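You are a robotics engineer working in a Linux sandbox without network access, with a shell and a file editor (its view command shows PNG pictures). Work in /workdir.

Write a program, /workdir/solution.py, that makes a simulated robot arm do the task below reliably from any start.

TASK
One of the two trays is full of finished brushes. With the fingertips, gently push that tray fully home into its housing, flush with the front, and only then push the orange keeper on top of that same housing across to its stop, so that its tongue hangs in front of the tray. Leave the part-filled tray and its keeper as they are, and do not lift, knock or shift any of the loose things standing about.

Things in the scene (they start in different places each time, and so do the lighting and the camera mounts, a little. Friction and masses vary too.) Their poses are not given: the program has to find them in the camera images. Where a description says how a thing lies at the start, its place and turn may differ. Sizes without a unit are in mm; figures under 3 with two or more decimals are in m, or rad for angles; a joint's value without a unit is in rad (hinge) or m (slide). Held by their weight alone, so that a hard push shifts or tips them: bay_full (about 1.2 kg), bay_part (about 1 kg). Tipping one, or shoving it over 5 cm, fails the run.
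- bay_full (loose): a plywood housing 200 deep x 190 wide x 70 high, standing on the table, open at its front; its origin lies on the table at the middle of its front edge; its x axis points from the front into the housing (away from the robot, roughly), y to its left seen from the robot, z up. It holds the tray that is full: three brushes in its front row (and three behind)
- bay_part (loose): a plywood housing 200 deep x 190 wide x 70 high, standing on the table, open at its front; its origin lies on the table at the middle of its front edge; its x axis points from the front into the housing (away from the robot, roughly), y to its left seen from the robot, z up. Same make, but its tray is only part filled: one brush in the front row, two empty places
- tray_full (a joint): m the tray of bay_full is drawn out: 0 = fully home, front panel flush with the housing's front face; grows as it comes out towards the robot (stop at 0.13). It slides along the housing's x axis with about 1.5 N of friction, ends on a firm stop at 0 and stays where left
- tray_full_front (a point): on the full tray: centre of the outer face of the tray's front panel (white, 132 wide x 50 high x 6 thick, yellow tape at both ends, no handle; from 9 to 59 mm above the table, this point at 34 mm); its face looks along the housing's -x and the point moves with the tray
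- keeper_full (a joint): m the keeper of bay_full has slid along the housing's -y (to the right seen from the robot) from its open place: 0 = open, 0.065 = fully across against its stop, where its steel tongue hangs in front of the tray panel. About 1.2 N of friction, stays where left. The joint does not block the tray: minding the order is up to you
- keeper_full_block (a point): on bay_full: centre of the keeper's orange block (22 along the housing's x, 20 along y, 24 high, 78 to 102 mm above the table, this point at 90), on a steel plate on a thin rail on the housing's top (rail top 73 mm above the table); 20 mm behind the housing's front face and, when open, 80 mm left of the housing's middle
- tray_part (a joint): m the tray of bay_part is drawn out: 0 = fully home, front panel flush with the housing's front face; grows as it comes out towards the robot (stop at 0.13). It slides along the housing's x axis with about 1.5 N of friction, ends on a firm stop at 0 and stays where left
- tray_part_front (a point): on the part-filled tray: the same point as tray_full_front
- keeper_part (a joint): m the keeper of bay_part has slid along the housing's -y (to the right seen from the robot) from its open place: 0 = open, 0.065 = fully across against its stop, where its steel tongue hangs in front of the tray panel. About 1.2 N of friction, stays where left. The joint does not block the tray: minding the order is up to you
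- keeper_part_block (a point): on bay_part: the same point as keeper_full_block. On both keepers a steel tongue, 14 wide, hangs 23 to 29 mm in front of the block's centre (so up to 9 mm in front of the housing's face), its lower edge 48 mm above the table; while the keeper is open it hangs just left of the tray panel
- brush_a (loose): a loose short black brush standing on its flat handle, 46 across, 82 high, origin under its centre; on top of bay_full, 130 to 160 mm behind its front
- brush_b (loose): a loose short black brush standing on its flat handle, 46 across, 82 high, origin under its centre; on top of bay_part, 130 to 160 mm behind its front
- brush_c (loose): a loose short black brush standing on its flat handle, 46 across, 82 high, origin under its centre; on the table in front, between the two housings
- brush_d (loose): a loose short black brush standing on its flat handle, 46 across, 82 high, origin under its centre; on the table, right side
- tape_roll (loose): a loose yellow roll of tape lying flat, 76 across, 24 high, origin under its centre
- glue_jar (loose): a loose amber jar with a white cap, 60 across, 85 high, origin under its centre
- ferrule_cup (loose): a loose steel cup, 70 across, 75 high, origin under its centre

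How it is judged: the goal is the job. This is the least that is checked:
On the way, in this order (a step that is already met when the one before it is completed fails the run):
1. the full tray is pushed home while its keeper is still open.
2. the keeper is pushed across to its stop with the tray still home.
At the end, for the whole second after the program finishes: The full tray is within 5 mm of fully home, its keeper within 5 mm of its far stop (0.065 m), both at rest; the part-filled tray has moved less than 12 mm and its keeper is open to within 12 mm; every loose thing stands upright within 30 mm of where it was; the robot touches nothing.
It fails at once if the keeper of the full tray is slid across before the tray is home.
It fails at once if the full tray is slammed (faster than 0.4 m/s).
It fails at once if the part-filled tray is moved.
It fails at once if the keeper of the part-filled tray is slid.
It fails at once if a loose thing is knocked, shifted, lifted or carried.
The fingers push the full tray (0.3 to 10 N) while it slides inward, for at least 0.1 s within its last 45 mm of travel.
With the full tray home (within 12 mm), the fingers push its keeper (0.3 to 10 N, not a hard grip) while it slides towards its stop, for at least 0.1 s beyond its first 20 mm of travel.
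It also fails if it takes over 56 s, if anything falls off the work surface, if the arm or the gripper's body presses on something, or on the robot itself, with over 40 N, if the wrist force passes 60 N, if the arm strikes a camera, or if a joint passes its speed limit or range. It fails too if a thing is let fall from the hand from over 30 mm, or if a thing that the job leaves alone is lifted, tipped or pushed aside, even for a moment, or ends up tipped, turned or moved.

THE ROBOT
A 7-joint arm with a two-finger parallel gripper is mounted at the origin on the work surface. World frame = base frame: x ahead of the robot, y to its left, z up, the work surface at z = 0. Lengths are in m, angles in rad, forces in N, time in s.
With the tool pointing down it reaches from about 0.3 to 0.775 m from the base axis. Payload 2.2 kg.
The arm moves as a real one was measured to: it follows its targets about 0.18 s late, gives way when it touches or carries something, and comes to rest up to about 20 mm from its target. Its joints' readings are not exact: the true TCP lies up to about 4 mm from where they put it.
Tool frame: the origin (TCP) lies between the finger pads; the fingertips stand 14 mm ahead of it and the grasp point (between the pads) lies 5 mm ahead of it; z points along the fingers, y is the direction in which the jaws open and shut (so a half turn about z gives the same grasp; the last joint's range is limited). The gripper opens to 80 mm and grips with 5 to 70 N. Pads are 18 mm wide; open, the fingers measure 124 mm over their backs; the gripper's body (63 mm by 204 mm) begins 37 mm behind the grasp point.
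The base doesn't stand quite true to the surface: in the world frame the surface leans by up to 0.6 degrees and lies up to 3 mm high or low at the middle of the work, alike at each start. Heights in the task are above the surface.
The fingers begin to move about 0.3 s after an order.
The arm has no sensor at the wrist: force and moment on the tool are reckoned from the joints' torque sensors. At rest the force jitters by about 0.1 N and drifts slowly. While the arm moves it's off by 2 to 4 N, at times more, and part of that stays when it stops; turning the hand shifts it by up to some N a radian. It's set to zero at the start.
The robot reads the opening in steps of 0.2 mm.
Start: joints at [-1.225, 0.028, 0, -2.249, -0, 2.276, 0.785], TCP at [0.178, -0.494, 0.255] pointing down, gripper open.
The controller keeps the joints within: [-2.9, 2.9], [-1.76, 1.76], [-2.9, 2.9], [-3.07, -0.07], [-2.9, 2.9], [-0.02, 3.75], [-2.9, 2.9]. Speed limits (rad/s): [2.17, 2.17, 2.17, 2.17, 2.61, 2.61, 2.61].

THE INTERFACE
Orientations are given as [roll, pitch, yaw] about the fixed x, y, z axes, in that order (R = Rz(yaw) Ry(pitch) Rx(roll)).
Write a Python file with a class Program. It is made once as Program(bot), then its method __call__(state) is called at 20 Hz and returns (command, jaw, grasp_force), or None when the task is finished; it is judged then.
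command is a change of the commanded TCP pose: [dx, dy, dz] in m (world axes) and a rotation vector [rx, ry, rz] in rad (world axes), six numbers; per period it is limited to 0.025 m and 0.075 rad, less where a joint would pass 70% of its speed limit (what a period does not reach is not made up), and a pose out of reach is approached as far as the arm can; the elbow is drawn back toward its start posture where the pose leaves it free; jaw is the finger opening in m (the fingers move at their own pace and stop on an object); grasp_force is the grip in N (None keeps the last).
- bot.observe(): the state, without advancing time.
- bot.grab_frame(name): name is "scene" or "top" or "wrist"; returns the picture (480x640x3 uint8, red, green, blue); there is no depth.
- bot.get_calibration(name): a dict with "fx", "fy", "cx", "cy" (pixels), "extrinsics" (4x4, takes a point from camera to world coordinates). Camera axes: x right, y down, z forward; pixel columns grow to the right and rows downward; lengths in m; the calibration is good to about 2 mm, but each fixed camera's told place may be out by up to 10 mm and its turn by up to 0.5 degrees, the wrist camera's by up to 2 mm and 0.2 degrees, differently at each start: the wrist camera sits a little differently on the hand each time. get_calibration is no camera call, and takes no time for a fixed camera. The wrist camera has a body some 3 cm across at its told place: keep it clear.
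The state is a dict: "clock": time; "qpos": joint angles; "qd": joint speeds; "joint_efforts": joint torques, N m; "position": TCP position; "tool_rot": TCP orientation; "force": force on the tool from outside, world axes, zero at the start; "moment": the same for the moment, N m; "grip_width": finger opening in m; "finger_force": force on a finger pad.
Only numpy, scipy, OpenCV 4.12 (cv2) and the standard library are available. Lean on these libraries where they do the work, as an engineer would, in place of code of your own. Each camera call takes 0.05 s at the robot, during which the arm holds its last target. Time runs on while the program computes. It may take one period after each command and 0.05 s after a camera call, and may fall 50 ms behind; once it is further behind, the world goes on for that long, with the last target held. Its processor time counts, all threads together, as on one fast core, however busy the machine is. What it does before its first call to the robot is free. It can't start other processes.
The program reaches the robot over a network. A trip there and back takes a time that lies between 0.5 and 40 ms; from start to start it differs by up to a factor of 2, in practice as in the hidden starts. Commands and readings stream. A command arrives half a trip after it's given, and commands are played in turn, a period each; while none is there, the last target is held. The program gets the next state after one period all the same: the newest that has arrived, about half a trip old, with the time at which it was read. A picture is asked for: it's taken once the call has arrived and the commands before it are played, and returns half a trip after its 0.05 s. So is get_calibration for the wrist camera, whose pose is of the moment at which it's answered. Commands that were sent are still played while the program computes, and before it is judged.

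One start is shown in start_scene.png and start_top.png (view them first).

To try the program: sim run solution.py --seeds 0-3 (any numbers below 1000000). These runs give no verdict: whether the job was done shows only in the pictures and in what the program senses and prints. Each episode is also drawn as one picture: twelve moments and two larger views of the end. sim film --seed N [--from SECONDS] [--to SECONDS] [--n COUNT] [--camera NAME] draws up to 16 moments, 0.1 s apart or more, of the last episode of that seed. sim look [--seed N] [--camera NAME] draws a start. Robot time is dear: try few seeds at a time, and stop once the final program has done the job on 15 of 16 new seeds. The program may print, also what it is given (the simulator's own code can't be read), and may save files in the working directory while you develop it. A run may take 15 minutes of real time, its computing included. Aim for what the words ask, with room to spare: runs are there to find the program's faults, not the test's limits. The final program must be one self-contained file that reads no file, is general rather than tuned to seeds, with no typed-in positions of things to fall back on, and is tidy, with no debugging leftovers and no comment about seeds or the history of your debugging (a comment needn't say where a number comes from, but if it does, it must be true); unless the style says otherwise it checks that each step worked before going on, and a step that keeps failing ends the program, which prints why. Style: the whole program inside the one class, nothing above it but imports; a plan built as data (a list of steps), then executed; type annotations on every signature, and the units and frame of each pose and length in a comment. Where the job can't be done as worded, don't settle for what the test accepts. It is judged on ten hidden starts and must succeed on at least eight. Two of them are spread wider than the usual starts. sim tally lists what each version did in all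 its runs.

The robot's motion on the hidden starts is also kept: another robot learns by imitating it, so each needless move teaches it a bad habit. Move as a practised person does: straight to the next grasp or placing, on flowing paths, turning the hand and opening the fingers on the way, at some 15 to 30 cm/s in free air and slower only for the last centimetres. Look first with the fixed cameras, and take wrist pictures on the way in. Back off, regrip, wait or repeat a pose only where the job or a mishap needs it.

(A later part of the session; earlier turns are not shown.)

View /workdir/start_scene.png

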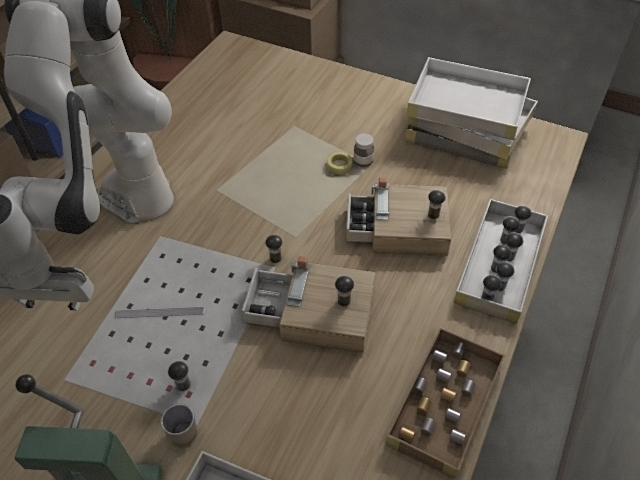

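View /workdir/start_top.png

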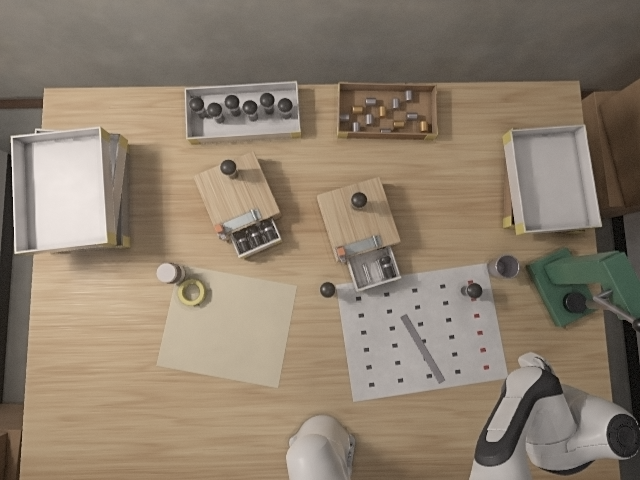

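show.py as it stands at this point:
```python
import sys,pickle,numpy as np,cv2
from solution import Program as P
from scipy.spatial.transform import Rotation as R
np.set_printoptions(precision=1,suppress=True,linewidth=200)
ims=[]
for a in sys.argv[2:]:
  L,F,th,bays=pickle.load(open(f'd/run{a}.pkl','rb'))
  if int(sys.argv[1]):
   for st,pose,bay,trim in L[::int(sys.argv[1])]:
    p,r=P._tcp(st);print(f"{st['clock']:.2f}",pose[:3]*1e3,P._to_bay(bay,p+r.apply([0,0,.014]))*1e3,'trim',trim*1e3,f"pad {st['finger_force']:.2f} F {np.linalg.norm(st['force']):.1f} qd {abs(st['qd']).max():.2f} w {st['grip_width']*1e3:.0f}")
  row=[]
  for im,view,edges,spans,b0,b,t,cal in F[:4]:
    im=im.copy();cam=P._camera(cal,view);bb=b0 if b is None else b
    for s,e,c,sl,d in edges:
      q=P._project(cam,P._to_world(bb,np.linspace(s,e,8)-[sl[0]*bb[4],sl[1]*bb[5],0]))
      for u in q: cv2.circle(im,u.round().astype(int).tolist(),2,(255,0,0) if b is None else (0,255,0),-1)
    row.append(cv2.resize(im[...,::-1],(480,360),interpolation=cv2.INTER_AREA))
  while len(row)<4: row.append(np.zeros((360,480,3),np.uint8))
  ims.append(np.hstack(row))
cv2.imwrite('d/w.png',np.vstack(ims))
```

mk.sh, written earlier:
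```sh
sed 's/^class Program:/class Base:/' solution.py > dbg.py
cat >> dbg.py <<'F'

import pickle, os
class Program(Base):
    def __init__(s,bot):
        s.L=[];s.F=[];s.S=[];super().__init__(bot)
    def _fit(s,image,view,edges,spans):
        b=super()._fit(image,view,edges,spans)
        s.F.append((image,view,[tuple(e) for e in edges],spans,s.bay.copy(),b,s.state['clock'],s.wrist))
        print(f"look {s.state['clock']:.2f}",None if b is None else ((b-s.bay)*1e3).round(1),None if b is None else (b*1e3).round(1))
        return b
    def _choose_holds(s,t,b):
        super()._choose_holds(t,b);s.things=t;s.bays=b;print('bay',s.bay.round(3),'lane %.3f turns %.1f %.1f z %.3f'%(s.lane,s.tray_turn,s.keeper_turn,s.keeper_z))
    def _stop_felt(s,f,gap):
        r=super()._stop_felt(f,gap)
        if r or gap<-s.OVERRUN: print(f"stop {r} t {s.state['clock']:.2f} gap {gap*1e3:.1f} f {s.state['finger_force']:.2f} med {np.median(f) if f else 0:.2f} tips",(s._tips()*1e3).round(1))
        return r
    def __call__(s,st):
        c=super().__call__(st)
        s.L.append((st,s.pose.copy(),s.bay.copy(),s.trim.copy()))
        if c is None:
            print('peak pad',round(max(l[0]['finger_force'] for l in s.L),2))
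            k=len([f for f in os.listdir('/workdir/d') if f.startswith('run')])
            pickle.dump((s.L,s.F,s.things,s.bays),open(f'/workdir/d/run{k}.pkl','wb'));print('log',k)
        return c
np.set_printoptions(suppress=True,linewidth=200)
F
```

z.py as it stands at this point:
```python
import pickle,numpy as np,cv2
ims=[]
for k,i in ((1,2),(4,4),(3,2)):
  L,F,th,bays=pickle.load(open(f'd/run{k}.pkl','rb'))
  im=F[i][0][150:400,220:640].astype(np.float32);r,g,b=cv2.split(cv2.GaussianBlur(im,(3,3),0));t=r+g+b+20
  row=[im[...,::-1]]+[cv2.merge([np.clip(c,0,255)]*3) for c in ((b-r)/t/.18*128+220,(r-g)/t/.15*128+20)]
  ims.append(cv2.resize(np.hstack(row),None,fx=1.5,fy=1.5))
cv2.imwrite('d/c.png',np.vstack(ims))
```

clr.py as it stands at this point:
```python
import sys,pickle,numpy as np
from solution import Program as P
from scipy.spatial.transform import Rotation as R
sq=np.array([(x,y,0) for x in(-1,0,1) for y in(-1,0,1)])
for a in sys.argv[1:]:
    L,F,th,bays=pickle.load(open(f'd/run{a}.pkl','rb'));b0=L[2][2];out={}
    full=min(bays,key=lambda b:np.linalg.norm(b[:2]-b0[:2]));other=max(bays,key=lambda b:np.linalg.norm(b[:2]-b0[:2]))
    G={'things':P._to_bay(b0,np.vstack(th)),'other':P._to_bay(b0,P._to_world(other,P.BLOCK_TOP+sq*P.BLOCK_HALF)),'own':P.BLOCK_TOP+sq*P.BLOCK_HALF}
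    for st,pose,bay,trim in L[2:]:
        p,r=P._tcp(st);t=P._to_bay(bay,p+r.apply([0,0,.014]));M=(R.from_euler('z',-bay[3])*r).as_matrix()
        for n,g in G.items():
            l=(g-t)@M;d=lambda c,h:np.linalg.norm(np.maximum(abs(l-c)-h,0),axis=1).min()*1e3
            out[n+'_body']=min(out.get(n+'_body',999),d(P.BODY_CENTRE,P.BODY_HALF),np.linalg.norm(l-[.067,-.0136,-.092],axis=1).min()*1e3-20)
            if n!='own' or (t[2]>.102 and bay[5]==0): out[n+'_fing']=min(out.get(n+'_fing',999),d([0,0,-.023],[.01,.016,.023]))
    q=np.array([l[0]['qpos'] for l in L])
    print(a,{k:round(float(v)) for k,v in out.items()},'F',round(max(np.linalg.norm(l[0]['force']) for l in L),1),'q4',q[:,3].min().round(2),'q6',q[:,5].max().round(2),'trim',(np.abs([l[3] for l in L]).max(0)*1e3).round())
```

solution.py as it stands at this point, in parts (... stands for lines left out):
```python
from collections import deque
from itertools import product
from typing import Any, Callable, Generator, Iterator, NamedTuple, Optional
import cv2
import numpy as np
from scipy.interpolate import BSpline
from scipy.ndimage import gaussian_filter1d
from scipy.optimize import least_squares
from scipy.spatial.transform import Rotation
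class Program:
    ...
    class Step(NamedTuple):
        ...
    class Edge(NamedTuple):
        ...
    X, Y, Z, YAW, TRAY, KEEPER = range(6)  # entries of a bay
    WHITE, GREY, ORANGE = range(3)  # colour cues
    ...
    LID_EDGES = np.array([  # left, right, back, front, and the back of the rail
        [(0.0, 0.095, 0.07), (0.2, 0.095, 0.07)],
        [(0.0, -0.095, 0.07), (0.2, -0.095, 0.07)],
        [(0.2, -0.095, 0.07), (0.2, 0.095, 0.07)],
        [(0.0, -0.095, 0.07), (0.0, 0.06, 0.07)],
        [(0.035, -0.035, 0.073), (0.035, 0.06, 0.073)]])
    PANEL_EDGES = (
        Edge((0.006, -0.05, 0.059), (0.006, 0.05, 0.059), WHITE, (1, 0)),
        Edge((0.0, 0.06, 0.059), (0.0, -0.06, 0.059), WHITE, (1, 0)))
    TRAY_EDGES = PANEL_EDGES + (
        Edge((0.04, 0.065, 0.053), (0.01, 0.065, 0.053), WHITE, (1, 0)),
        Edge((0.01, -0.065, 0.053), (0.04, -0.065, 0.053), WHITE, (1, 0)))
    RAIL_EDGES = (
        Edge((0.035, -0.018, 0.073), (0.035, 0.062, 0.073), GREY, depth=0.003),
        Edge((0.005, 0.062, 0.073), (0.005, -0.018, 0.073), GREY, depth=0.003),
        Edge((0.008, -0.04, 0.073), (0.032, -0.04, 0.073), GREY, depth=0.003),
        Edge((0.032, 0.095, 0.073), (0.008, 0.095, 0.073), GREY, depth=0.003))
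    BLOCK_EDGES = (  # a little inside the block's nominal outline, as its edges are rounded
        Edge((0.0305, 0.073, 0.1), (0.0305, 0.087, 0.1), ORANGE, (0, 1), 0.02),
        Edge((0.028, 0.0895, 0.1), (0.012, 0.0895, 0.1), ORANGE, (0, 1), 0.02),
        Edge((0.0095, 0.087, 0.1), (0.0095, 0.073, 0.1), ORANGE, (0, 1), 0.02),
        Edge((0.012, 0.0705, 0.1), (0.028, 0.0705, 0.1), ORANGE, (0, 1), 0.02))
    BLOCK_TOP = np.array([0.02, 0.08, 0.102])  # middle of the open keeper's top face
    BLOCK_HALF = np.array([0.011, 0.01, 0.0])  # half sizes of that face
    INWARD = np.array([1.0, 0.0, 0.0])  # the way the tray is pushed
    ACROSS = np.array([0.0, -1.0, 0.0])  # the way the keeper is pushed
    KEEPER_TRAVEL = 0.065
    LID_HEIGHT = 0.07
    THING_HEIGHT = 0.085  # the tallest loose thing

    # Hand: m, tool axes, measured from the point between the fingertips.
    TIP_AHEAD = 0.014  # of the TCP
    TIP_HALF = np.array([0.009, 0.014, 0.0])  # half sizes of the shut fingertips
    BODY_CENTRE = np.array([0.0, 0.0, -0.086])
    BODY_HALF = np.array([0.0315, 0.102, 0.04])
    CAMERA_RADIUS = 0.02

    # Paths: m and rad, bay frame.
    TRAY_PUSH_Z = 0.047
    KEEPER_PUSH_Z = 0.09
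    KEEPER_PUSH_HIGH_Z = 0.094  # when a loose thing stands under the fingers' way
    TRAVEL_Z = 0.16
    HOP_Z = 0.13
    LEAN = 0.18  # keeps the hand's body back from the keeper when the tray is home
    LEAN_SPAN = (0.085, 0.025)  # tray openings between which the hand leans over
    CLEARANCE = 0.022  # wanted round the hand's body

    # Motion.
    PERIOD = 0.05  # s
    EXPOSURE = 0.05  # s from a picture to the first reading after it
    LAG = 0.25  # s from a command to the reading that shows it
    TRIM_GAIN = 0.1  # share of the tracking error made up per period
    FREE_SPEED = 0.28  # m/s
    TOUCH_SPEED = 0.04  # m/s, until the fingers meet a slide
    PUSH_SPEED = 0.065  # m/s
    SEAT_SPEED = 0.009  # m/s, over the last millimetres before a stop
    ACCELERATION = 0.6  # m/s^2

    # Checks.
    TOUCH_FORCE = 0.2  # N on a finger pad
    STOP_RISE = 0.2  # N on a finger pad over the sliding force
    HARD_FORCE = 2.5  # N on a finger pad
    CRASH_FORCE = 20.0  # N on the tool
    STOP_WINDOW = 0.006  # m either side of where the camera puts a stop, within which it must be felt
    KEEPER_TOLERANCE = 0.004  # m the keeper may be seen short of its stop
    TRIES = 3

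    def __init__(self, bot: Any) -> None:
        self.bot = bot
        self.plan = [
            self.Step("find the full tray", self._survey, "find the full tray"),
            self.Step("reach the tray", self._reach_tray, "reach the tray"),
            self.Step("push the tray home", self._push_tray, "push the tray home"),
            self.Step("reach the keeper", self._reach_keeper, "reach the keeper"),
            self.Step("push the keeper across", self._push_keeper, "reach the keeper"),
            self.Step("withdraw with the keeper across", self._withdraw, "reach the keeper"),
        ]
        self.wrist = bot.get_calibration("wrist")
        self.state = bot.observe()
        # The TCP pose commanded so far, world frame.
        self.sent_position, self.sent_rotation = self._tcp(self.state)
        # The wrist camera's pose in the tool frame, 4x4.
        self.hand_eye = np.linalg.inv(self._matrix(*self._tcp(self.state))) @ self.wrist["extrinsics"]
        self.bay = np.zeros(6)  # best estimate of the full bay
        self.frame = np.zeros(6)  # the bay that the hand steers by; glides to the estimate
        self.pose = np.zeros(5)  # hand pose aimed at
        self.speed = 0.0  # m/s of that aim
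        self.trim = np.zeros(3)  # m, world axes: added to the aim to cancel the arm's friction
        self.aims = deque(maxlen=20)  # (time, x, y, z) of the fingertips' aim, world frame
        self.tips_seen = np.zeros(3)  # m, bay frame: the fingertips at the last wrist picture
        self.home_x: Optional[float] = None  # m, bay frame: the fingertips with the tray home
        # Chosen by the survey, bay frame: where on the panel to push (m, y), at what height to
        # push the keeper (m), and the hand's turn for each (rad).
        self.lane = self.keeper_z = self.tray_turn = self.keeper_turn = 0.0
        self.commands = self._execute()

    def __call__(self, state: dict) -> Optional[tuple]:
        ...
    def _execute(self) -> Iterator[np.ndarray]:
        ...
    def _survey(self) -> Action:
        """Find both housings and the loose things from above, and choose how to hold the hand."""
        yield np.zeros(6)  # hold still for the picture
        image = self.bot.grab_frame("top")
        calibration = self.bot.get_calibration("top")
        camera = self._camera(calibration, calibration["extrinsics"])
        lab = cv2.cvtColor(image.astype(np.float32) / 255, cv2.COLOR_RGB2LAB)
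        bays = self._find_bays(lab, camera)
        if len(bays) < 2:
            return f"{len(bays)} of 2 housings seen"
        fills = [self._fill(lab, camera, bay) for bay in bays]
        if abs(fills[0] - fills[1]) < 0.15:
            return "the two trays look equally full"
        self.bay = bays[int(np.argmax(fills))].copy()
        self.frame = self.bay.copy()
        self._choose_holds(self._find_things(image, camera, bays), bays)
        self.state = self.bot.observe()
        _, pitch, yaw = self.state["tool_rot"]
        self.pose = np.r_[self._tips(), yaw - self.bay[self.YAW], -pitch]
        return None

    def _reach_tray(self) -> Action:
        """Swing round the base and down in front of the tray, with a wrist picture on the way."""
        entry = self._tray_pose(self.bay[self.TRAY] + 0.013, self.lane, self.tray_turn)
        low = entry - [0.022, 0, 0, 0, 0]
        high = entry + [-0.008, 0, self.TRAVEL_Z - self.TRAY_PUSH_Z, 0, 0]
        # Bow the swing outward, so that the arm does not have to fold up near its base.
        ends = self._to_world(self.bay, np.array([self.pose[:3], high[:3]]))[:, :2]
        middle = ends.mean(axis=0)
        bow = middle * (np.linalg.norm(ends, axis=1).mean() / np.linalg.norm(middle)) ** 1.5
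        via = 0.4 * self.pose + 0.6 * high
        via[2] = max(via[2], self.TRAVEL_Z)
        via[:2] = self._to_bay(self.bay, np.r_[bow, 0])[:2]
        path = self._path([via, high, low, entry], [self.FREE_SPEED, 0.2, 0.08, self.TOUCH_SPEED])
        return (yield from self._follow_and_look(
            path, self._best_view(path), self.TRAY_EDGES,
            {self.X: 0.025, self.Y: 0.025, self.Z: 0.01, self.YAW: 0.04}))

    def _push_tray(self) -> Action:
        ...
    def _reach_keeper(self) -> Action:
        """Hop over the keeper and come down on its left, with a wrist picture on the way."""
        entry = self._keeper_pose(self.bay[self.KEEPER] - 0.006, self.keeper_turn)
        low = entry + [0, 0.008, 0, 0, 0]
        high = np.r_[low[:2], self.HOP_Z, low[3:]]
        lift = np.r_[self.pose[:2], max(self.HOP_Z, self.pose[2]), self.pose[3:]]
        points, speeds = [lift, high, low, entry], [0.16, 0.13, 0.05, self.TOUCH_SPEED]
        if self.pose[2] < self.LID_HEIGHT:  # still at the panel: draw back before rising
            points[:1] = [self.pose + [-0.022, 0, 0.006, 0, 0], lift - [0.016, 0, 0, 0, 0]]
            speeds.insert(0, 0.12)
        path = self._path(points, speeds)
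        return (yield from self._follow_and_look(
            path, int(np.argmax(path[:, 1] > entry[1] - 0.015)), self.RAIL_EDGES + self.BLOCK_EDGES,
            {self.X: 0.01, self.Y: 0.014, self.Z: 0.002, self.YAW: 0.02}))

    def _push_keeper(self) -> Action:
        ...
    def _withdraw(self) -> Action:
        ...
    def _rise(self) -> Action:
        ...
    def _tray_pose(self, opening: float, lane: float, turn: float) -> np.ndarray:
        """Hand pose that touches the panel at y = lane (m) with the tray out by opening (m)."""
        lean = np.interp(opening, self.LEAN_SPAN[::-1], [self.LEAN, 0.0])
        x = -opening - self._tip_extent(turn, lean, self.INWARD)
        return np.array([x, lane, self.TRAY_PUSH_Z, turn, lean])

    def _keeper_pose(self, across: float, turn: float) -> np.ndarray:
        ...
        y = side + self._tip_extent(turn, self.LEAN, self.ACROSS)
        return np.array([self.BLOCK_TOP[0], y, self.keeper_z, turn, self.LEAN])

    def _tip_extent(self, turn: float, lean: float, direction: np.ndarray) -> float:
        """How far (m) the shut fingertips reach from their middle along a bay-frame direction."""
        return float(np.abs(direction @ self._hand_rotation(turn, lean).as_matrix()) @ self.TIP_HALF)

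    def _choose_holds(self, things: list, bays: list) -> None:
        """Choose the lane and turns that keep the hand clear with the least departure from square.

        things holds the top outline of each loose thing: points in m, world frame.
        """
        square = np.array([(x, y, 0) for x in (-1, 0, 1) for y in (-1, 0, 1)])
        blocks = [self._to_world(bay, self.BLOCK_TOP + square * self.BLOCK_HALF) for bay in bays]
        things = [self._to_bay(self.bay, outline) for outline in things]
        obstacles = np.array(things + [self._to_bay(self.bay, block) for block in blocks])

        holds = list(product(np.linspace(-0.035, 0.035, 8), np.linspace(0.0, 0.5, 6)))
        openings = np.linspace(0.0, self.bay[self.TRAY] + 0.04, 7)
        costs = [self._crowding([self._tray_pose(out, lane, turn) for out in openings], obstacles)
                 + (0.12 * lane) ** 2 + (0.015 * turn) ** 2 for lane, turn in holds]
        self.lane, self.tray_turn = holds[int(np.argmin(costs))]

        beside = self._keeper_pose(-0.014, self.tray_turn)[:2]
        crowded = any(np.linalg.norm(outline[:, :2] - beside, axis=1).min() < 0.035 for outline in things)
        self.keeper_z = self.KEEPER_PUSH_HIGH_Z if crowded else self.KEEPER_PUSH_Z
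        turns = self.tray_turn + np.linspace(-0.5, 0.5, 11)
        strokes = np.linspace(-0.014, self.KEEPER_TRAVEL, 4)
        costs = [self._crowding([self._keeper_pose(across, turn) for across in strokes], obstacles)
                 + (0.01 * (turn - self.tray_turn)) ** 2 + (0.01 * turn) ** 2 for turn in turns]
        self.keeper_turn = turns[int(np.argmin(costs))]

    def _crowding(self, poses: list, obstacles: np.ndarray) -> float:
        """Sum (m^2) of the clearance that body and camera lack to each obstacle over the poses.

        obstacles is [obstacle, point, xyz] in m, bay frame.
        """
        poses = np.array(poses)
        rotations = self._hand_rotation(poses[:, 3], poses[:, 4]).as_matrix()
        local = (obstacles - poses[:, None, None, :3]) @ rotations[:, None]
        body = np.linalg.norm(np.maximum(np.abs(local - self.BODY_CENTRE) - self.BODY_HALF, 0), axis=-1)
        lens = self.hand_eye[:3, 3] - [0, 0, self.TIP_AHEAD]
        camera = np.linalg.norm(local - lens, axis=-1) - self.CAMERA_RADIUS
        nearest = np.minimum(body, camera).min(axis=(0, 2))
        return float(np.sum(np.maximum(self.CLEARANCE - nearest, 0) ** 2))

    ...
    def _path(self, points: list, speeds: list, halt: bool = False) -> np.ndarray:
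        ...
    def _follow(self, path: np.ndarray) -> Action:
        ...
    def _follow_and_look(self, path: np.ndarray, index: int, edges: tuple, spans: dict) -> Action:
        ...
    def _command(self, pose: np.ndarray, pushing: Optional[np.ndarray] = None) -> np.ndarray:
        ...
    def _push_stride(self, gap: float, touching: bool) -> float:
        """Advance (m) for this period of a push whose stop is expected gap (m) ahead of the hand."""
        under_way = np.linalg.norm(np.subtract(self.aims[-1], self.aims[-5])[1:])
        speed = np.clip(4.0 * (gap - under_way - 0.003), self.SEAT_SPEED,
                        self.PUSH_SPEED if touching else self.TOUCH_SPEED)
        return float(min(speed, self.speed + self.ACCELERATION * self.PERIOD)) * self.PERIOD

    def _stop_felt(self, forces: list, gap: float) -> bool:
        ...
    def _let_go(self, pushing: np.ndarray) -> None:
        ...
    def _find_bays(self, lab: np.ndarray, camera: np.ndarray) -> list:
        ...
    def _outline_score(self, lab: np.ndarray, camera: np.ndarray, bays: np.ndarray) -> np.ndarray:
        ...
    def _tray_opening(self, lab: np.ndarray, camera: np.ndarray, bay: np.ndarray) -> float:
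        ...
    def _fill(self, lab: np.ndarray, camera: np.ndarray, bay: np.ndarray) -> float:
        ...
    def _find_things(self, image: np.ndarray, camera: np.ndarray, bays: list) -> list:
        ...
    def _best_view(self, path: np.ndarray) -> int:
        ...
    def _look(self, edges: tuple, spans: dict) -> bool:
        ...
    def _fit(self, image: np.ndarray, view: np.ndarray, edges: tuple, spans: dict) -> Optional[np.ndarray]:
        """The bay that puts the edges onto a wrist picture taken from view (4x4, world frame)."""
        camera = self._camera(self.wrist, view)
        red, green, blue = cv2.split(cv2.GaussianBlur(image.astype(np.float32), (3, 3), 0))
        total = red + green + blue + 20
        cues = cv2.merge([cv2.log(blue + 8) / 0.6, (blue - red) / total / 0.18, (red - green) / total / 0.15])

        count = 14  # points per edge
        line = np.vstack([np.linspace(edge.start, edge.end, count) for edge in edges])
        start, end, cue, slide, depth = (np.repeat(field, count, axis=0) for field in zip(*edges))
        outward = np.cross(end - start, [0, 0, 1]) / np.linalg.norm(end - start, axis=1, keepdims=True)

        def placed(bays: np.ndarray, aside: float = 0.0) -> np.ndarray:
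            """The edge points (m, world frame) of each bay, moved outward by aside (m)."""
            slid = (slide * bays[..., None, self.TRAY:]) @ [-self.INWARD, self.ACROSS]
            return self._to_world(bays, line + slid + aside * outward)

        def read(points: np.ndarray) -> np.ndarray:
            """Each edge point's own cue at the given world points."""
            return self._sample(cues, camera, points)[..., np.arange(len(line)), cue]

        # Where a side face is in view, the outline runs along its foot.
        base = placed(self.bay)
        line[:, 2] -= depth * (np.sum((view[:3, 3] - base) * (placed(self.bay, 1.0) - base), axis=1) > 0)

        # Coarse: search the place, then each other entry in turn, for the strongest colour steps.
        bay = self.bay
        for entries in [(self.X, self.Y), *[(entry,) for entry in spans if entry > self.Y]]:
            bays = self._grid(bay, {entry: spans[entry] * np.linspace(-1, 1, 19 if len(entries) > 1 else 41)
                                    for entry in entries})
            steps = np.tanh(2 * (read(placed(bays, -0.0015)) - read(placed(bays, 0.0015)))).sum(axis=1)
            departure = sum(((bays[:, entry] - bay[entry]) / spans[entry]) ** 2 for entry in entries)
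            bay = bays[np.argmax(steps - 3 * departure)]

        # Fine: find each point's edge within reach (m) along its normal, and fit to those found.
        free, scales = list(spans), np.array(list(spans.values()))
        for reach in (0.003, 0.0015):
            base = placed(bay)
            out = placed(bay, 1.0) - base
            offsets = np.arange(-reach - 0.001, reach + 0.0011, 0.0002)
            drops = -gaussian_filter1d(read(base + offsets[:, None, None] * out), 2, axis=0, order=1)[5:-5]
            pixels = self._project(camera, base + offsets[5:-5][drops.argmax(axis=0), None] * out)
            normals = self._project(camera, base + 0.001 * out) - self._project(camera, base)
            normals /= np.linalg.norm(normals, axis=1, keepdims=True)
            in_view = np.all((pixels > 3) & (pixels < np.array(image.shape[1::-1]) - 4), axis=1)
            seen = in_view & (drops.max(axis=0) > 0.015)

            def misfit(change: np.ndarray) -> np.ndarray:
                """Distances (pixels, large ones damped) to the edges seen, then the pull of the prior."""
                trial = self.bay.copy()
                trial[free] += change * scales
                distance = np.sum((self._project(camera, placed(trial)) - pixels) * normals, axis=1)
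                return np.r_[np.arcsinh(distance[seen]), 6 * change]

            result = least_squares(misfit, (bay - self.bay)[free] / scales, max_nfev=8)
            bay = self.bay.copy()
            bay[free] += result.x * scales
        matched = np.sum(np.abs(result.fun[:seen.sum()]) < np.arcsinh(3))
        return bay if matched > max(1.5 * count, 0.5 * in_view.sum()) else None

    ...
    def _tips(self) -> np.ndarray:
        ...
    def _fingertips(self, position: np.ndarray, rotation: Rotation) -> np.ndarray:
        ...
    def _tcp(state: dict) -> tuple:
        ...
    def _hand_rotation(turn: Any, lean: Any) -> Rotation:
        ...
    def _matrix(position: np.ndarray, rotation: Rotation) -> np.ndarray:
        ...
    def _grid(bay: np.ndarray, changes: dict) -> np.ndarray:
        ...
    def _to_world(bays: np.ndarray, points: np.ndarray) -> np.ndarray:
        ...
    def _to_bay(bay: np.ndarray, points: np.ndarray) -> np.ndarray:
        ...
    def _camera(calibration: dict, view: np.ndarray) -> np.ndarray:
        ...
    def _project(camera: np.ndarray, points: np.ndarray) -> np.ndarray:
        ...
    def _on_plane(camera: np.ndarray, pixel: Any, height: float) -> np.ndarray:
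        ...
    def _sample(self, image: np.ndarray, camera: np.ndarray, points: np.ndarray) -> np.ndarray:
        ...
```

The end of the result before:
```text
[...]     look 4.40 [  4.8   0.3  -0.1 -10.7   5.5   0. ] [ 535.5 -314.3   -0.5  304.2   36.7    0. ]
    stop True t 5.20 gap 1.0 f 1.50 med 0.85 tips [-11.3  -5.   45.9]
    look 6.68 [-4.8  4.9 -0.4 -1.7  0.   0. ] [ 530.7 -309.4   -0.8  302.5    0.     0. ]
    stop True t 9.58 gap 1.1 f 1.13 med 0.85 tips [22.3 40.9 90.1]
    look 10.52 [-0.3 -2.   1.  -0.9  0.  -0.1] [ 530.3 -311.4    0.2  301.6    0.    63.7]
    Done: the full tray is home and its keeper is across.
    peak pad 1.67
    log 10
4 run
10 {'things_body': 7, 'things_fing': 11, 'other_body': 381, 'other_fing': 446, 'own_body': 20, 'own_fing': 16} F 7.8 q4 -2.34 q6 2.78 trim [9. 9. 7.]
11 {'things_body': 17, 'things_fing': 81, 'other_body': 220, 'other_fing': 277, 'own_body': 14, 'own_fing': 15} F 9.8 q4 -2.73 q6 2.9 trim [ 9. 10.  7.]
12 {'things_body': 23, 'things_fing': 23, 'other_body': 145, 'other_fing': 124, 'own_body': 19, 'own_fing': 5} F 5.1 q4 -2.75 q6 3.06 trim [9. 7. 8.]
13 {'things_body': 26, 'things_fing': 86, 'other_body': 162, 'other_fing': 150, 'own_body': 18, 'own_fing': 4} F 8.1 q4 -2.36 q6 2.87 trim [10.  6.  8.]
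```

```bash
cd /workdir; python3 - <<'E'
import pickle,numpy as np
from solution import Program as P
np.set_printoptions(precision=0,suppress=True,linewidth=200)
L,F,th,bays=pickle.load(open('d/run10.pkl','rb'));b0=L[2][2]
for t in th: print(P._to_bay(b0,t[-1])*1e3,round(np.linalg.norm(t[0]-t[-1])*1e3))
for k in (3,6,7):
    L=pickle.load(open(f'd/run{k}.pkl','rb'))[0];f=np.array([np.linalg.norm(l[0]['force']) for l in L]);i=f.argmax();print(L[i][0]['clock'],f[i-6:i+6],L[i][0]['force'])
E
python3 show.py 2 10 | sed -n 8,36p
```

```bash
cd /workdir; sim film --seed 103 --from 0.8 --to 4.1 --n 12 --camera scene
```

```text
[386. 368. 155.] 32
[145.  -2. 155.] 31
[-104. -186.   85.] 34
[207. 693.  85.] 30
[ 35. 331.  85.] 28
[-157.  -34.   85.] 27
5.475 [13. 13. 13. 12. 12. 12. 14. 13. 13. 13. 13. 13.] [-14.  -3.   0.]
4.3417 [10. 10. 10. 11. 10. 12. 12. 11. 11. 11. 10.  9.] [11.  5.  1.]
8.225 [ 7.  9. 10. 10. 10. 11. 11. 10.  9. 10.  9.  8.] [11.  2. -3.]
1.00 [-280.9  -66.1  203.5] [-348.9  -71.7  225.1] trim [ 0.9 -0.3 -1.2] pad 0.00 F 2.5 qd 0.92 w 19
1.10 [-255.5  -62.1  196.4] [-326.7  -70.   218.5] trim [ 0.9 -0.5 -1.6] pad 0.00 F 0.9 qd 0.96 w 9
1.20 [-230.9  -57.   189.7] [-304.9  -67.7  211.7] trim [ 1.1 -0.7 -1.9] pad 0.00 F 1.9 qd 0.98 w 1
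1.30 [-207.1  -50.5  183.5] [-283.9  -64.5  204.9] trim [ 1.5 -1.  -2.1] pad 0.00 F 2.1 qd 0.98 w 0
1.40 [-184.6  -42.3  177.9] [-263.2  -60.5  198.3] trim [ 2.1 -1.4 -2.3] pad 0.00 F 1.9 qd 0.95 w 0
1.50 [-163.8  -32.5  172.6] [-242.1  -55.3  191.7] trim [ 3.  -1.9 -2.3] pad 0.00 F 2.7 qd 0.93 w 0
1.60 [-145.2  -23.3  165. ] [-220.2  -48.7  185.2] trim [ 4.2 -2.7 -2.3] pad 0.00 F 3.0 qd 0.89 w 0
1.70 [-129.7  -15.4  154. ] [-197.1  -40.4  178.7] trim [ 5.6 -3.4 -2.1] pad 0.00 F 4.6 qd 0.85 w 0
1.80 [-119.    -9.6  139.8] [-172.7  -30.6  171.8] trim [ 7.  -3.7 -1.5] pad 0.00 F 2.6 qd 0.79 w 0
1.90 [-113.9   -6.3  124. ] [-147.6  -19.9  163. ] trim [ 8.1 -3.9 -1. ] pad 0.00 F 3.1 qd 0.70 w 0
2.00 [-113.2   -5.1  109. ] [-125.1   -9.6  150.3] trim [ 8.6 -4.3 -1.1] pad 0.00 F 5.6 qd 0.37 w 0
2.17 [-114.6   -5.    95.4] [-97.1  20.  123. ] trim [ 7.9 -5.8 -1.4] pad 0.00 F 3.9 qd 0.37 w 0
2.27 [-115.4   -5.    83.2] [-96.9  19.9 109.6] trim [ 7.  -7.  -1.3] pad 0.00 F 5.0 qd 0.27 w 0
2.38 [-115.2   -5.    72.4] [-101.6   14.1   99.9] trim [ 6.3 -8.1 -0.8] pad 0.00 F 5.2 qd 0.26 w 0
2.48 [-114.    -5.    63.1] [-108.3    6.    90.3] trim [ 5.9 -8.8 -0.5] pad 0.00 F 4.1 qd 0.28 w 0
2.58 [-111.5   -5.    55.5] [-113.6   -0.4   79.9] trim [ 5.8 -8.8 -0.6] pad 0.00 F 3.5 qd 0.29 w 0
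2.67 [-107.6   -5.    50.2] [-115.8   -4.1   69.5] trim [ 6.1 -8.3 -0.8] pad 0.00 F 3.9 qd 0.27 w 0
2.77 [-103.    -5.    47.6] [-114.8   -5.5   60.2] trim [ 6.5 -7.8 -0.9] pad 0.00 F 4.2 qd 0.24 w 0
2.88 [-98.7  -5.   47. ] [-111.2   -5.7   52.9] trim [ 6.7 -7.3 -0.9] pad 0.00 F 4.1 qd 0.19 w 0
2.98 [-94.7  -5.   47. ] [-106.2   -5.5   48.1] trim [ 6.6 -7.1 -0.8] pad 0.00 F 4.7 qd 0.15 w 0
3.08 [-90.7  -5.   47. ] [-100.9   -5.7   45.9] trim [ 6.6 -6.9 -0.6] pad 0.00 F 5.4 qd 0.13 w 0
3.17 [-86.7  -5.   47. ] [-96.2  -6.2  45.7] trim [ 6.5 -6.7 -0.4] pad 0.00 F 5.9 qd 0.08 w 0
3.27 [-82.7  -5.   47. ] [-92.4  -6.8  46.4] trim [ 6.4 -6.4 -0.2] pad 0.00 F 5.2 qd 0.07 w 0
3.38 [-78.7  -5.   47. ] [-89.6  -7.5  47.1] trim [ 6.2 -5.9 -0.2] pad 0.00 F 5.3 qd 0.11 w 0
3.48 [-74.7  -5.   47. ] [-86.9  -7.9  47.6] trim [ 6.1 -5.4 -0.3] pad 0.00 F 5.1 qd 0.14 w 0
3.58 [-70.7  -5.   47. ] [-83.5  -7.7  47.8] trim [ 5.9 -4.9 -0.4] pad 0.00 F 4.4 qd 0.16 w 0
3.67 [-64.2  -5.   47. ] [-80.9  -7.5  47.7] trim [ 5.7 -4.4 -0.6] pad 0.81 F 5.4 qd 0.16 w 0
3.77 [-57.7  -5.   47. ] [-78.1  -7.4  47.7] trim [ 5.6 -3.9 -0.7] pad 0.85 F 4.9 qd 0.16 w 0
3.88 [-51.2  -5.   47. ] [-73.7  -7.2  47.5] trim [ 5.4 -3.5 -0.9] pad 0.90 F 4.4 qd 0.20 w 0
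```

```text
picture: /workdir/pics/part_0_103.png
```

View /workdir/pics/part_0_103.png

View /workdir/pics/film_25_103.png

```bash
cd /workdir; ls pics; sim tally
```

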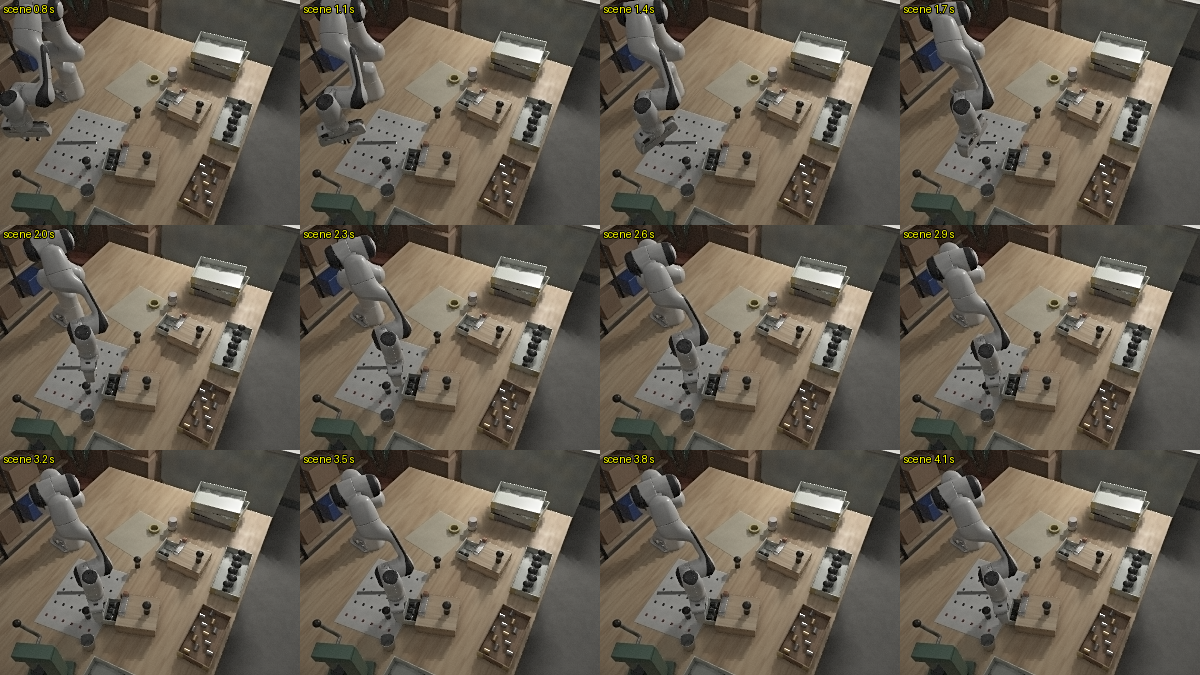

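```text
The path /workdir/pics/film_25_103.png does not exist. Please provide a valid path.
```

```text
film_13_2.png
film_14_2.png
film_18_0.png
film_18_11.png
film_18_5.png
film_18_9.png
film_22_11.png
film_22_3.png
film_22_4.png
film_22_8.png
film_23_4.png
film_27_100.png
film_27_101.png
film_27_102.png
film_27_103.png
look_1.png
part_0_103.png
version 1, grab.py: 12 runs, on seeds 0-11; peak wrist force 0 N, highest fall 0 mm, largest shift of a thing to be left alone 0 mm
version 2, ex.py: 1 runs, on seeds 2; peak wrist force 9 N, highest fall 0 mm, largest shift of a thing to be left alone 28 mm
version 3, dbg.py: 1 runs, on seeds 2; peak wrist force 3 N, highest fall 0 mm, largest shift of a thing to be left alone 0 mm
version 4, dbg.py: 4 runs, on seeds 0,5,9,11; peak wrist force 5 N, highest fall 0 mm, largest shift of a thing to be left alone 1 mm
version 5, dbg.py: 4 runs, on seeds 3-4,8,11; peak wrist force 3 N, highest fall 0 mm, largest shift of a thing to be left alone 2 mm
version 6, dbg2.py: 1 runs, on seeds 4; peak wrist force 3 N, highest fall 0 mm, largest shift of a thing to be left alone 0 mm
version 7, dbg.py: 4 runs, on seeds 100-103; peak wrist force 3 N, highest fall 0 mm, largest shift of a thing to be left alone 2 mm
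The program as it stands hasn't run.
```

```bash
cd /workdir; python3 - <<'E'
s=open('solution.py').read()
def r(a,b,n=1):
    global s
    assert s.count(a)==n,(a,s.count(a))
    s=s.replace(a,b)
r("CRASH_FORCE = 20.0  # N on the tool","CRASH_FORCE = 25.0  # N on the tool, well above the error of its estimate")
r("    TRAY_PUSH_Z = 0.047\n","    TRAY_PUSH_Z = (0.05, 0.047)  # upright and leaning; high, so that the body clears the loose things\n")
r("""        return np.array([x, lane, self.TRAY_PUSH_Z, turn, lean])""","""        return np.array([x, lane, np.interp(lean, [0.0, self.LEAN], self.TRAY_PUSH_Z), turn, lean])""")
r("""    CLEARANCE = 0.022  # wanted round the hand's body
""","""    TRAY_STANDOFF = 0.013  # from the panel, where the push begins
    KEEPER_STANDOFF = 0.02  # from the block, where the fingers come down
    CLEARANCE = 0.022  # wanted round the hand
""")
r("""    BODY_CENTRE = np.array([0.0, 0.0, -0.086])
    BODY_HALF = np.array([0.0315, 0.102, 0.04])
""","""    HAND_BOXES = np.array([  # centre and half sizes of the shut fingers and of the body
        [(0.0, 0.0, -0.023), (0.0105, 0.02, 0.023)],
        [(0.0, 0.0, -0.086), (0.0315, 0.102, 0.04)]])
""")
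r("""        body = np.linalg.norm(np.maximum(np.abs(local - self.BODY_CENTRE) - self.BODY_HALF, 0), axis=-1)
""","""        boxes = [np.linalg.norm(np.maximum(np.abs(local - centre) - half, 0), axis=-1)
                 for centre, half in self.HAND_BOXES]
""")
r("np.minimum(body, camera).min(axis=(0, 2))","np.min([*boxes, camera], axis=(0, 1, 3))")
r("that body and camera lack to each","that the hand and its camera lack to each")
r("""        entry = self._tray_pose(self.bay[self.TRAY] + 0.013, self.lane, self.tray_turn)
        low = entry - [0.022, 0, 0, 0, 0]
        high = entry + [-0.008, 0, self.TRAVEL_Z - self.TRAY_PUSH_Z, 0, 0]
""","""        entry = self._tray_pose(self.bay[self.TRAY] + self.TRAY_STANDOFF, self.lane, self.tray_turn)
        low = entry - [self.run_up, 0, 0, 0, 0]
        high = np.r_[entry[0] - 0.008, entry[1], self.TRAVEL_Z, entry[3:]]
""")
r("{self.X: 0.025, self.Y: 0.025,","{self.X: 0.035, self.Y: 0.035,")
r("19 if len(entries) > 1 else 41","27")
r("""            bays = self._grid(bay, {entry: spans[entry] * np.linspace(-1, 1, 27)
                                    for entry in entries})""","""            bays = self._grid(bay, {entry: spans[entry] * np.linspace(-1, 1, 29) for entry in entries})""")
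r("""        entry = self._keeper_pose(self.bay[self.KEEPER] - 0.006, self.keeper_turn)
        low = entry + [0, 0.008, 0, 0, 0]
""","""        entry = self._keeper_pose(self.bay[self.KEEPER] - 0.007, self.keeper_turn)
        low = self._keeper_pose(self.bay[self.KEEPER] - self.KEEPER_STANDOFF, self.keeper_turn)
""")
r("[0.16, 0.13, 0.05, self.TOUCH_SPEED]","[0.18, 0.14, 0.06, self.TOUCH_SPEED]")
r("(gap - under_way - 0.003)","(gap - under_way - 0.004)")
r("""        # Chosen by the survey, bay frame: where on the panel to push (m, y), at what height to
        # push the keeper (m), and the hand's turn for each (rad).
        self.lane = self.keeper_z = self.tray_turn = self.keeper_turn = 0.0
""","""        # Chosen by the survey, bay frame.
        self.lane = 0.0  # m, y at which to push the panel
        self.run_up = 0.0  # m, length of the curve from the descent into that push
        self.keeper_z = 0.0  # m, height at which to push the keeper
        self.tray_turn = self.keeper_turn = 0.0  # rad, the hand's turn for each push
""")
a=s.index("    def _choose_holds");b=s.index("    def _crowding")
s=s[:a]+'''    def _choose_holds(self, things: list, other: np.ndarray) -> None:
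        """Choose how to place the hand so that it keeps clear, as square and central as it can be.

        things holds the top outline of each loose thing (m, world frame); other is the other bay.
        """
        block = self.BLOCK_TOP + np.array(list(product((-1, 0, 1), (-1, 0, 1), (0,)))) * self.BLOCK_HALF
        obstacles = self._to_bay(self.bay, np.array([*things, self._to_world(other, block)]))

        start = self.bay[self.TRAY] + self.TRAY_STANDOFF
        holds = list(product(np.linspace(-0.035, 0.035, 8), np.linspace(0.0, 0.5, 6), (0.022, 0.008)))
        costs = [self._crowding([self._tray_pose(out, lane, turn) for out in np.linspace(0, start + run_up, 6)],
                                np.vstack([obstacles, [block]]))
                 + (0.12 * lane) ** 2 + (0.015 * turn) ** 2 - (0.15 * run_up) ** 2
                 for lane, turn, run_up in holds]
        self.lane, self.tray_turn, self.run_up = holds[int(np.argmin(costs))]

        beside = self._keeper_pose(-self.KEEPER_STANDOFF, self.tray_turn)[:2]
        crowded = np.linalg.norm(obstacles[..., :2] - beside, axis=-1).min() < 0.03
        self.keeper_z = self.KEEPER_PUSH_HIGH_Z if crowded else self.KEEPER_PUSH_Z
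        turns = np.linspace(-0.3, 0.6, 10)
        strokes = np.linspace(-self.KEEPER_STANDOFF, self.KEEPER_TRAVEL, 4)
        costs = [self._crowding([self._keeper_pose(across, turn) for across in strokes], obstacles)
                 + (0.01 * (turn - self.tray_turn)) ** 2 + (0.012 * turn) ** 2 for turn in turns]
        self.keeper_turn = turns[int(np.argmin(costs))]

'''+s[b:]
r("""        self.bay = bays[int(np.argmax(fills))].copy()
        self.frame = self.bay.copy()
        self._choose_holds(self._find_things(image, camera, bays), bays)
""","""        other, self.bay = (bays[index] for index in np.argsort(fills))
        self.frame = self.bay.copy()
        self._choose_holds(self._find_things(image, camera, bays), other)
""")
open('solution.py','w').write(s)
E
sed -i 's/s.bays=b;/s.bays=[b,s.bay.copy()];print("runup",s.run_up,end=" ");/' mk.sh
sed -i 's/d(P.BODY_CENTRE,P.BODY_HALF)/d(*P.HAND_BOXES[1])/' clr.py
OMP_NUM_THREADS=1 python3 off.py 2>&1| head -14; sh mk.sh; sim run dbg.py --seeds 103-106 | grep -v drawn; python3 clr.py 14 15 16 17; sim tally | tail -2
```

```text
0 0.3 [ 0.528   0.2158  0.     -0.2     0.088   0.    ] [-0.005  0.3    0.1    0.09 ] 7
1 0.17 [ 0.512  -0.1032  0.      0.2667  0.07    0.    ] [-0.005  0.3    0.1    0.09 ] 6
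2 0.15 [0.6283 0.1488 0.     0.16   0.091  0.    ] [-0.005  0.3    0.1    0.09 ] 7
3 0.18 [ 0.6375 -0.2257  0.      0.2533  0.082   0.    ] [-0.005  0.3    0.1    0.09 ] 7
4 0.18 [0.589  0.1309 0.     0.2067 0.09   0.    ] [0.015 0.4   0.2   0.09 ] 6
5 0.16 [ 0.5078 -0.1222  0.      0.0267  0.099   0.    ] [-0.005  0.3    0.1    0.09 ] 7
6 0.11 [0.5508 0.2046 0.     0.2867 0.088  0.    ] [-0.005  0.3    0.1    0.09 ] 6
7 0.15 [ 0.6102 -0.088   0.     -0.3     0.084   0.    ] [-0.005  0.3    0.1    0.09 ] 7
8 0.14 [ 0.5659  0.1896  0.     -0.26    0.107   0.    ] [-0.005  0.3    0.1    0.09 ] 6
9 0.18 [ 0.5225 -0.0673  0.      0.42    0.074   0.    ] [0.005 0.3   0.1   0.09 ] 6
10 0.14 [ 0.6158  0.1484  0.     -0.0733  0.075   0.    ] [-0.005  0.3    0.1    0.09 ] 7
11 0.16 [ 0.5452  0.2453  0.     -0.42    0.097   0.    ] [-0.025  0.3    0.1    0.09 ] 7
1 True [0.6208 0.1416 0.0011 0.1462 0.091  0.    ] [-0.2033 -0.0829  0.1964] 0.033
2 True [ 0.6198  0.1455 -0.0016  0.146   0.091   0.    ] [-0.17   -0.0378  0.1929] 0.021
seed 103: ran (12.65 s, 0.2 s of it while the program computed)
  peaks (forces smoothed over 0.04 s; joint_speed as a share of its limit): {'wrist_N': 3.35, 'joint_speed': 0.39}
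  printed:
    runup 0.008 bay [ 0.533 -0.29   0.     0.333  0.073  0.   ] lane 0.025 turns 0.5 0.2 z 0.090
    look 2.12 [ -4.1 -24.9  -0.2 -24.8   0.    0. ] [ 529.2 -315.2   -0.2  308.5   73.     0. ]
    look 4.35 None None
    look 4.48 [ 0.5 -0.4 -0.1 -3.6  1.1  0. ] [ 529.7 -315.6   -0.3  304.9   24.     0. ]
    stop True t 6.18 gap -4.5 f 1.47 med 0.79 tips [-7.8 24.8 46.8]
    look 7.42 [ 1.2  5.6 -0.5 -2.3  0.   0. ] [ 530.9 -310.1   -0.9  302.6    0.     0. ]
    stop True t 10.42 gap 1.7 f 1.54 med 0.87 tips [22.  42.2 90.1]
    look 11.34 [-0.4 -1.5  0.2 -1.9  0.   0.5] [ 530.5 -311.6   -0.7  300.8    0.    63.8]
    Done: the full tray is home and its keeper is across.
    peak pad 1.54
    log 14
seed 104: ran (14.75 s, 0.15 s of it while the program computed)
  peaks (forces smoothed over 0.04 s; joint_speed as a share of its limit): {'wrist_N': 2.52, 'joint_speed': 0.23}
  printed:
    runup 0.022 bay [0.514 0.188 0.    0.127 0.087 0.   ] lane -0.005 turns 0.3 0.1 z 0.090
    look 3.88 [  8.1  -8.3  -2.6 -26.5   0.    0. ] [521.7 180.1  -2.6 100.2  87.    0. ]
    look 6.32 [ 0.4 -0.1 -0.   5.8  1.7  0. ] [522.1 180.   -2.6 106.   33.7   0. ]
    stop True t 8.02 gap -4.9 f 1.07 med 0.80 tips [-4.5 -5.  46.6]
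    look 9.40 [ 4.8  2.7 -0.1 19.6  0.   0. ] [526.9 182.7  -2.7 125.6   0.    0. ]
    stop True t 12.50 gap 0.2 f 1.25 med 0.63 tips [19.  40.  91.3]
    look 13.43 [ 0.3 -0.9  0.1 -3.7  0.  -0.5] [527.2 181.9  -2.6 121.9   0.   64.3]
    Done: the full tray is home and its keeper is across.
    peak pad 1.25
    log 16
seed 105: ran (14.27 s, 0.15 s of it while the program computed)
  peaks (forces smoothed over 0.04 s; joint_speed as a share of its limit): {'wrist_N': 4.41, 'joint_speed': 0.22}
  printed:
    runup 0.008 bay [0.503 0.315 0.    0.18  0.082 0.   ] lane -0.025 turns 0.3 0.1 z 0.090
    look 4.40 [-10.6 -17.5  -3.7  -8.2   0.    0. ] [492.4 297.5  -3.7 171.8  82.    0. ]
    look 6.62 [ 0.2  3.4 -0.5 -0.5  1.3  0. ] [492.6 300.9  -4.2 171.2  33.1   0. ]
    stop True t 7.57 gap 1.4 f 1.70 med 0.84 tips [-12.5 -25.9  47.1]
    look 9.04 [-0.6  1.8  0.1  4.   0.   0. ] [492.1 302.7  -4.1 175.2   0.    0. ]
    stop True t 12.04 gap 1.0 f 1.00 med 0.64 tips [19.  40.8 91. ]
    look 12.96 [-0.7 -2.6  0.9 -5.   0.   0.6] [491.4 300.1  -3.2 170.2   0.   64.6]
    Done: the full tray is home and its keeper is across.
    peak pad 1.7
    log 17
seed 106: ran (13.07 s, 0.28 s of it while the program computed)
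  peaks (forces smoothed over 0.04 s; joint_speed as a share of its limit): {'wrist_N': 3.76, 'joint_speed': 0.29}
  printed:
    runup 0.022 bay [ 0.535 -0.105  0.     0.02   0.105  0.   ] lane -0.015 turns 0.3 0.1 z 0.090
    look 2.71 [  0.8  -0.4  -1.4 -15.2   0.    0. ] [ 536.3 -105.    -1.4    4.8  105.     0. ]
    look 5.44 [ 1.4  0.1  0.  -7.2  1.3  0. ] [ 537.7 -104.9   -1.4   -2.4   32.4    0. ]
    stop True t 6.44 gap 0.9 f 1.38 med 0.85 tips [-11.4 -15.1  46.1]
    look 7.88 [-2.5  5.8 -0.4  8.4  0.   0. ] [535.3 -99.   -1.8   6.    0.    0. ]
    stop True t 10.82 gap 1.8 f 1.20 med 0.58 tips [21.6 41.6 89.5]
    look 11.76 [-0.1 -1.1  0.2 -5.1  0.   1. ] [ 535.2 -100.2   -1.6    0.9    0.    64.2]
    Done: the full tray is home and its keeper is across.
    peak pad 1.73
    log 15
4 run
14 {'things_body': 20, 'things_fing': 38, 'other_body': 384, 'other_fing': 441, 'own_body': 14, 'own_fing': 20} F 9.0 q4 -2.35 q6 2.76 trim [9. 7. 6.]
15 {'things_body': 24, 'things_fing': 78, 'other_body': 104, 'other_fing': 172, 'own_body': 22, 'own_fing': 18} F 9.2 q4 -2.73 q6 2.97 trim [10.  7.  6.]
16 {'things_body': 23, 'things_fing': 81, 'other_body': 121, 'other_fing': 111, 'own_body': 12, 'own_fing': 13} F 7.8 q4 -2.68 q6 3.01 trim [10.  6.  8.]
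17 {'things_body': 23, 'things_fing': 45, 'other_body': 123, 'other_fing': 85, 'own_body': 26, 'own_fing': 12} F 12.6 q4 -2.52 q6 2.98 trim [9. 6. 8.]
version 8, dbg.py: 4 runs, on seeds 103-106; peak wrist force 4 N, highest fall 0 mm, largest shift of a thing to be left alone 3 mm
The program as it stands hasn't run.
```

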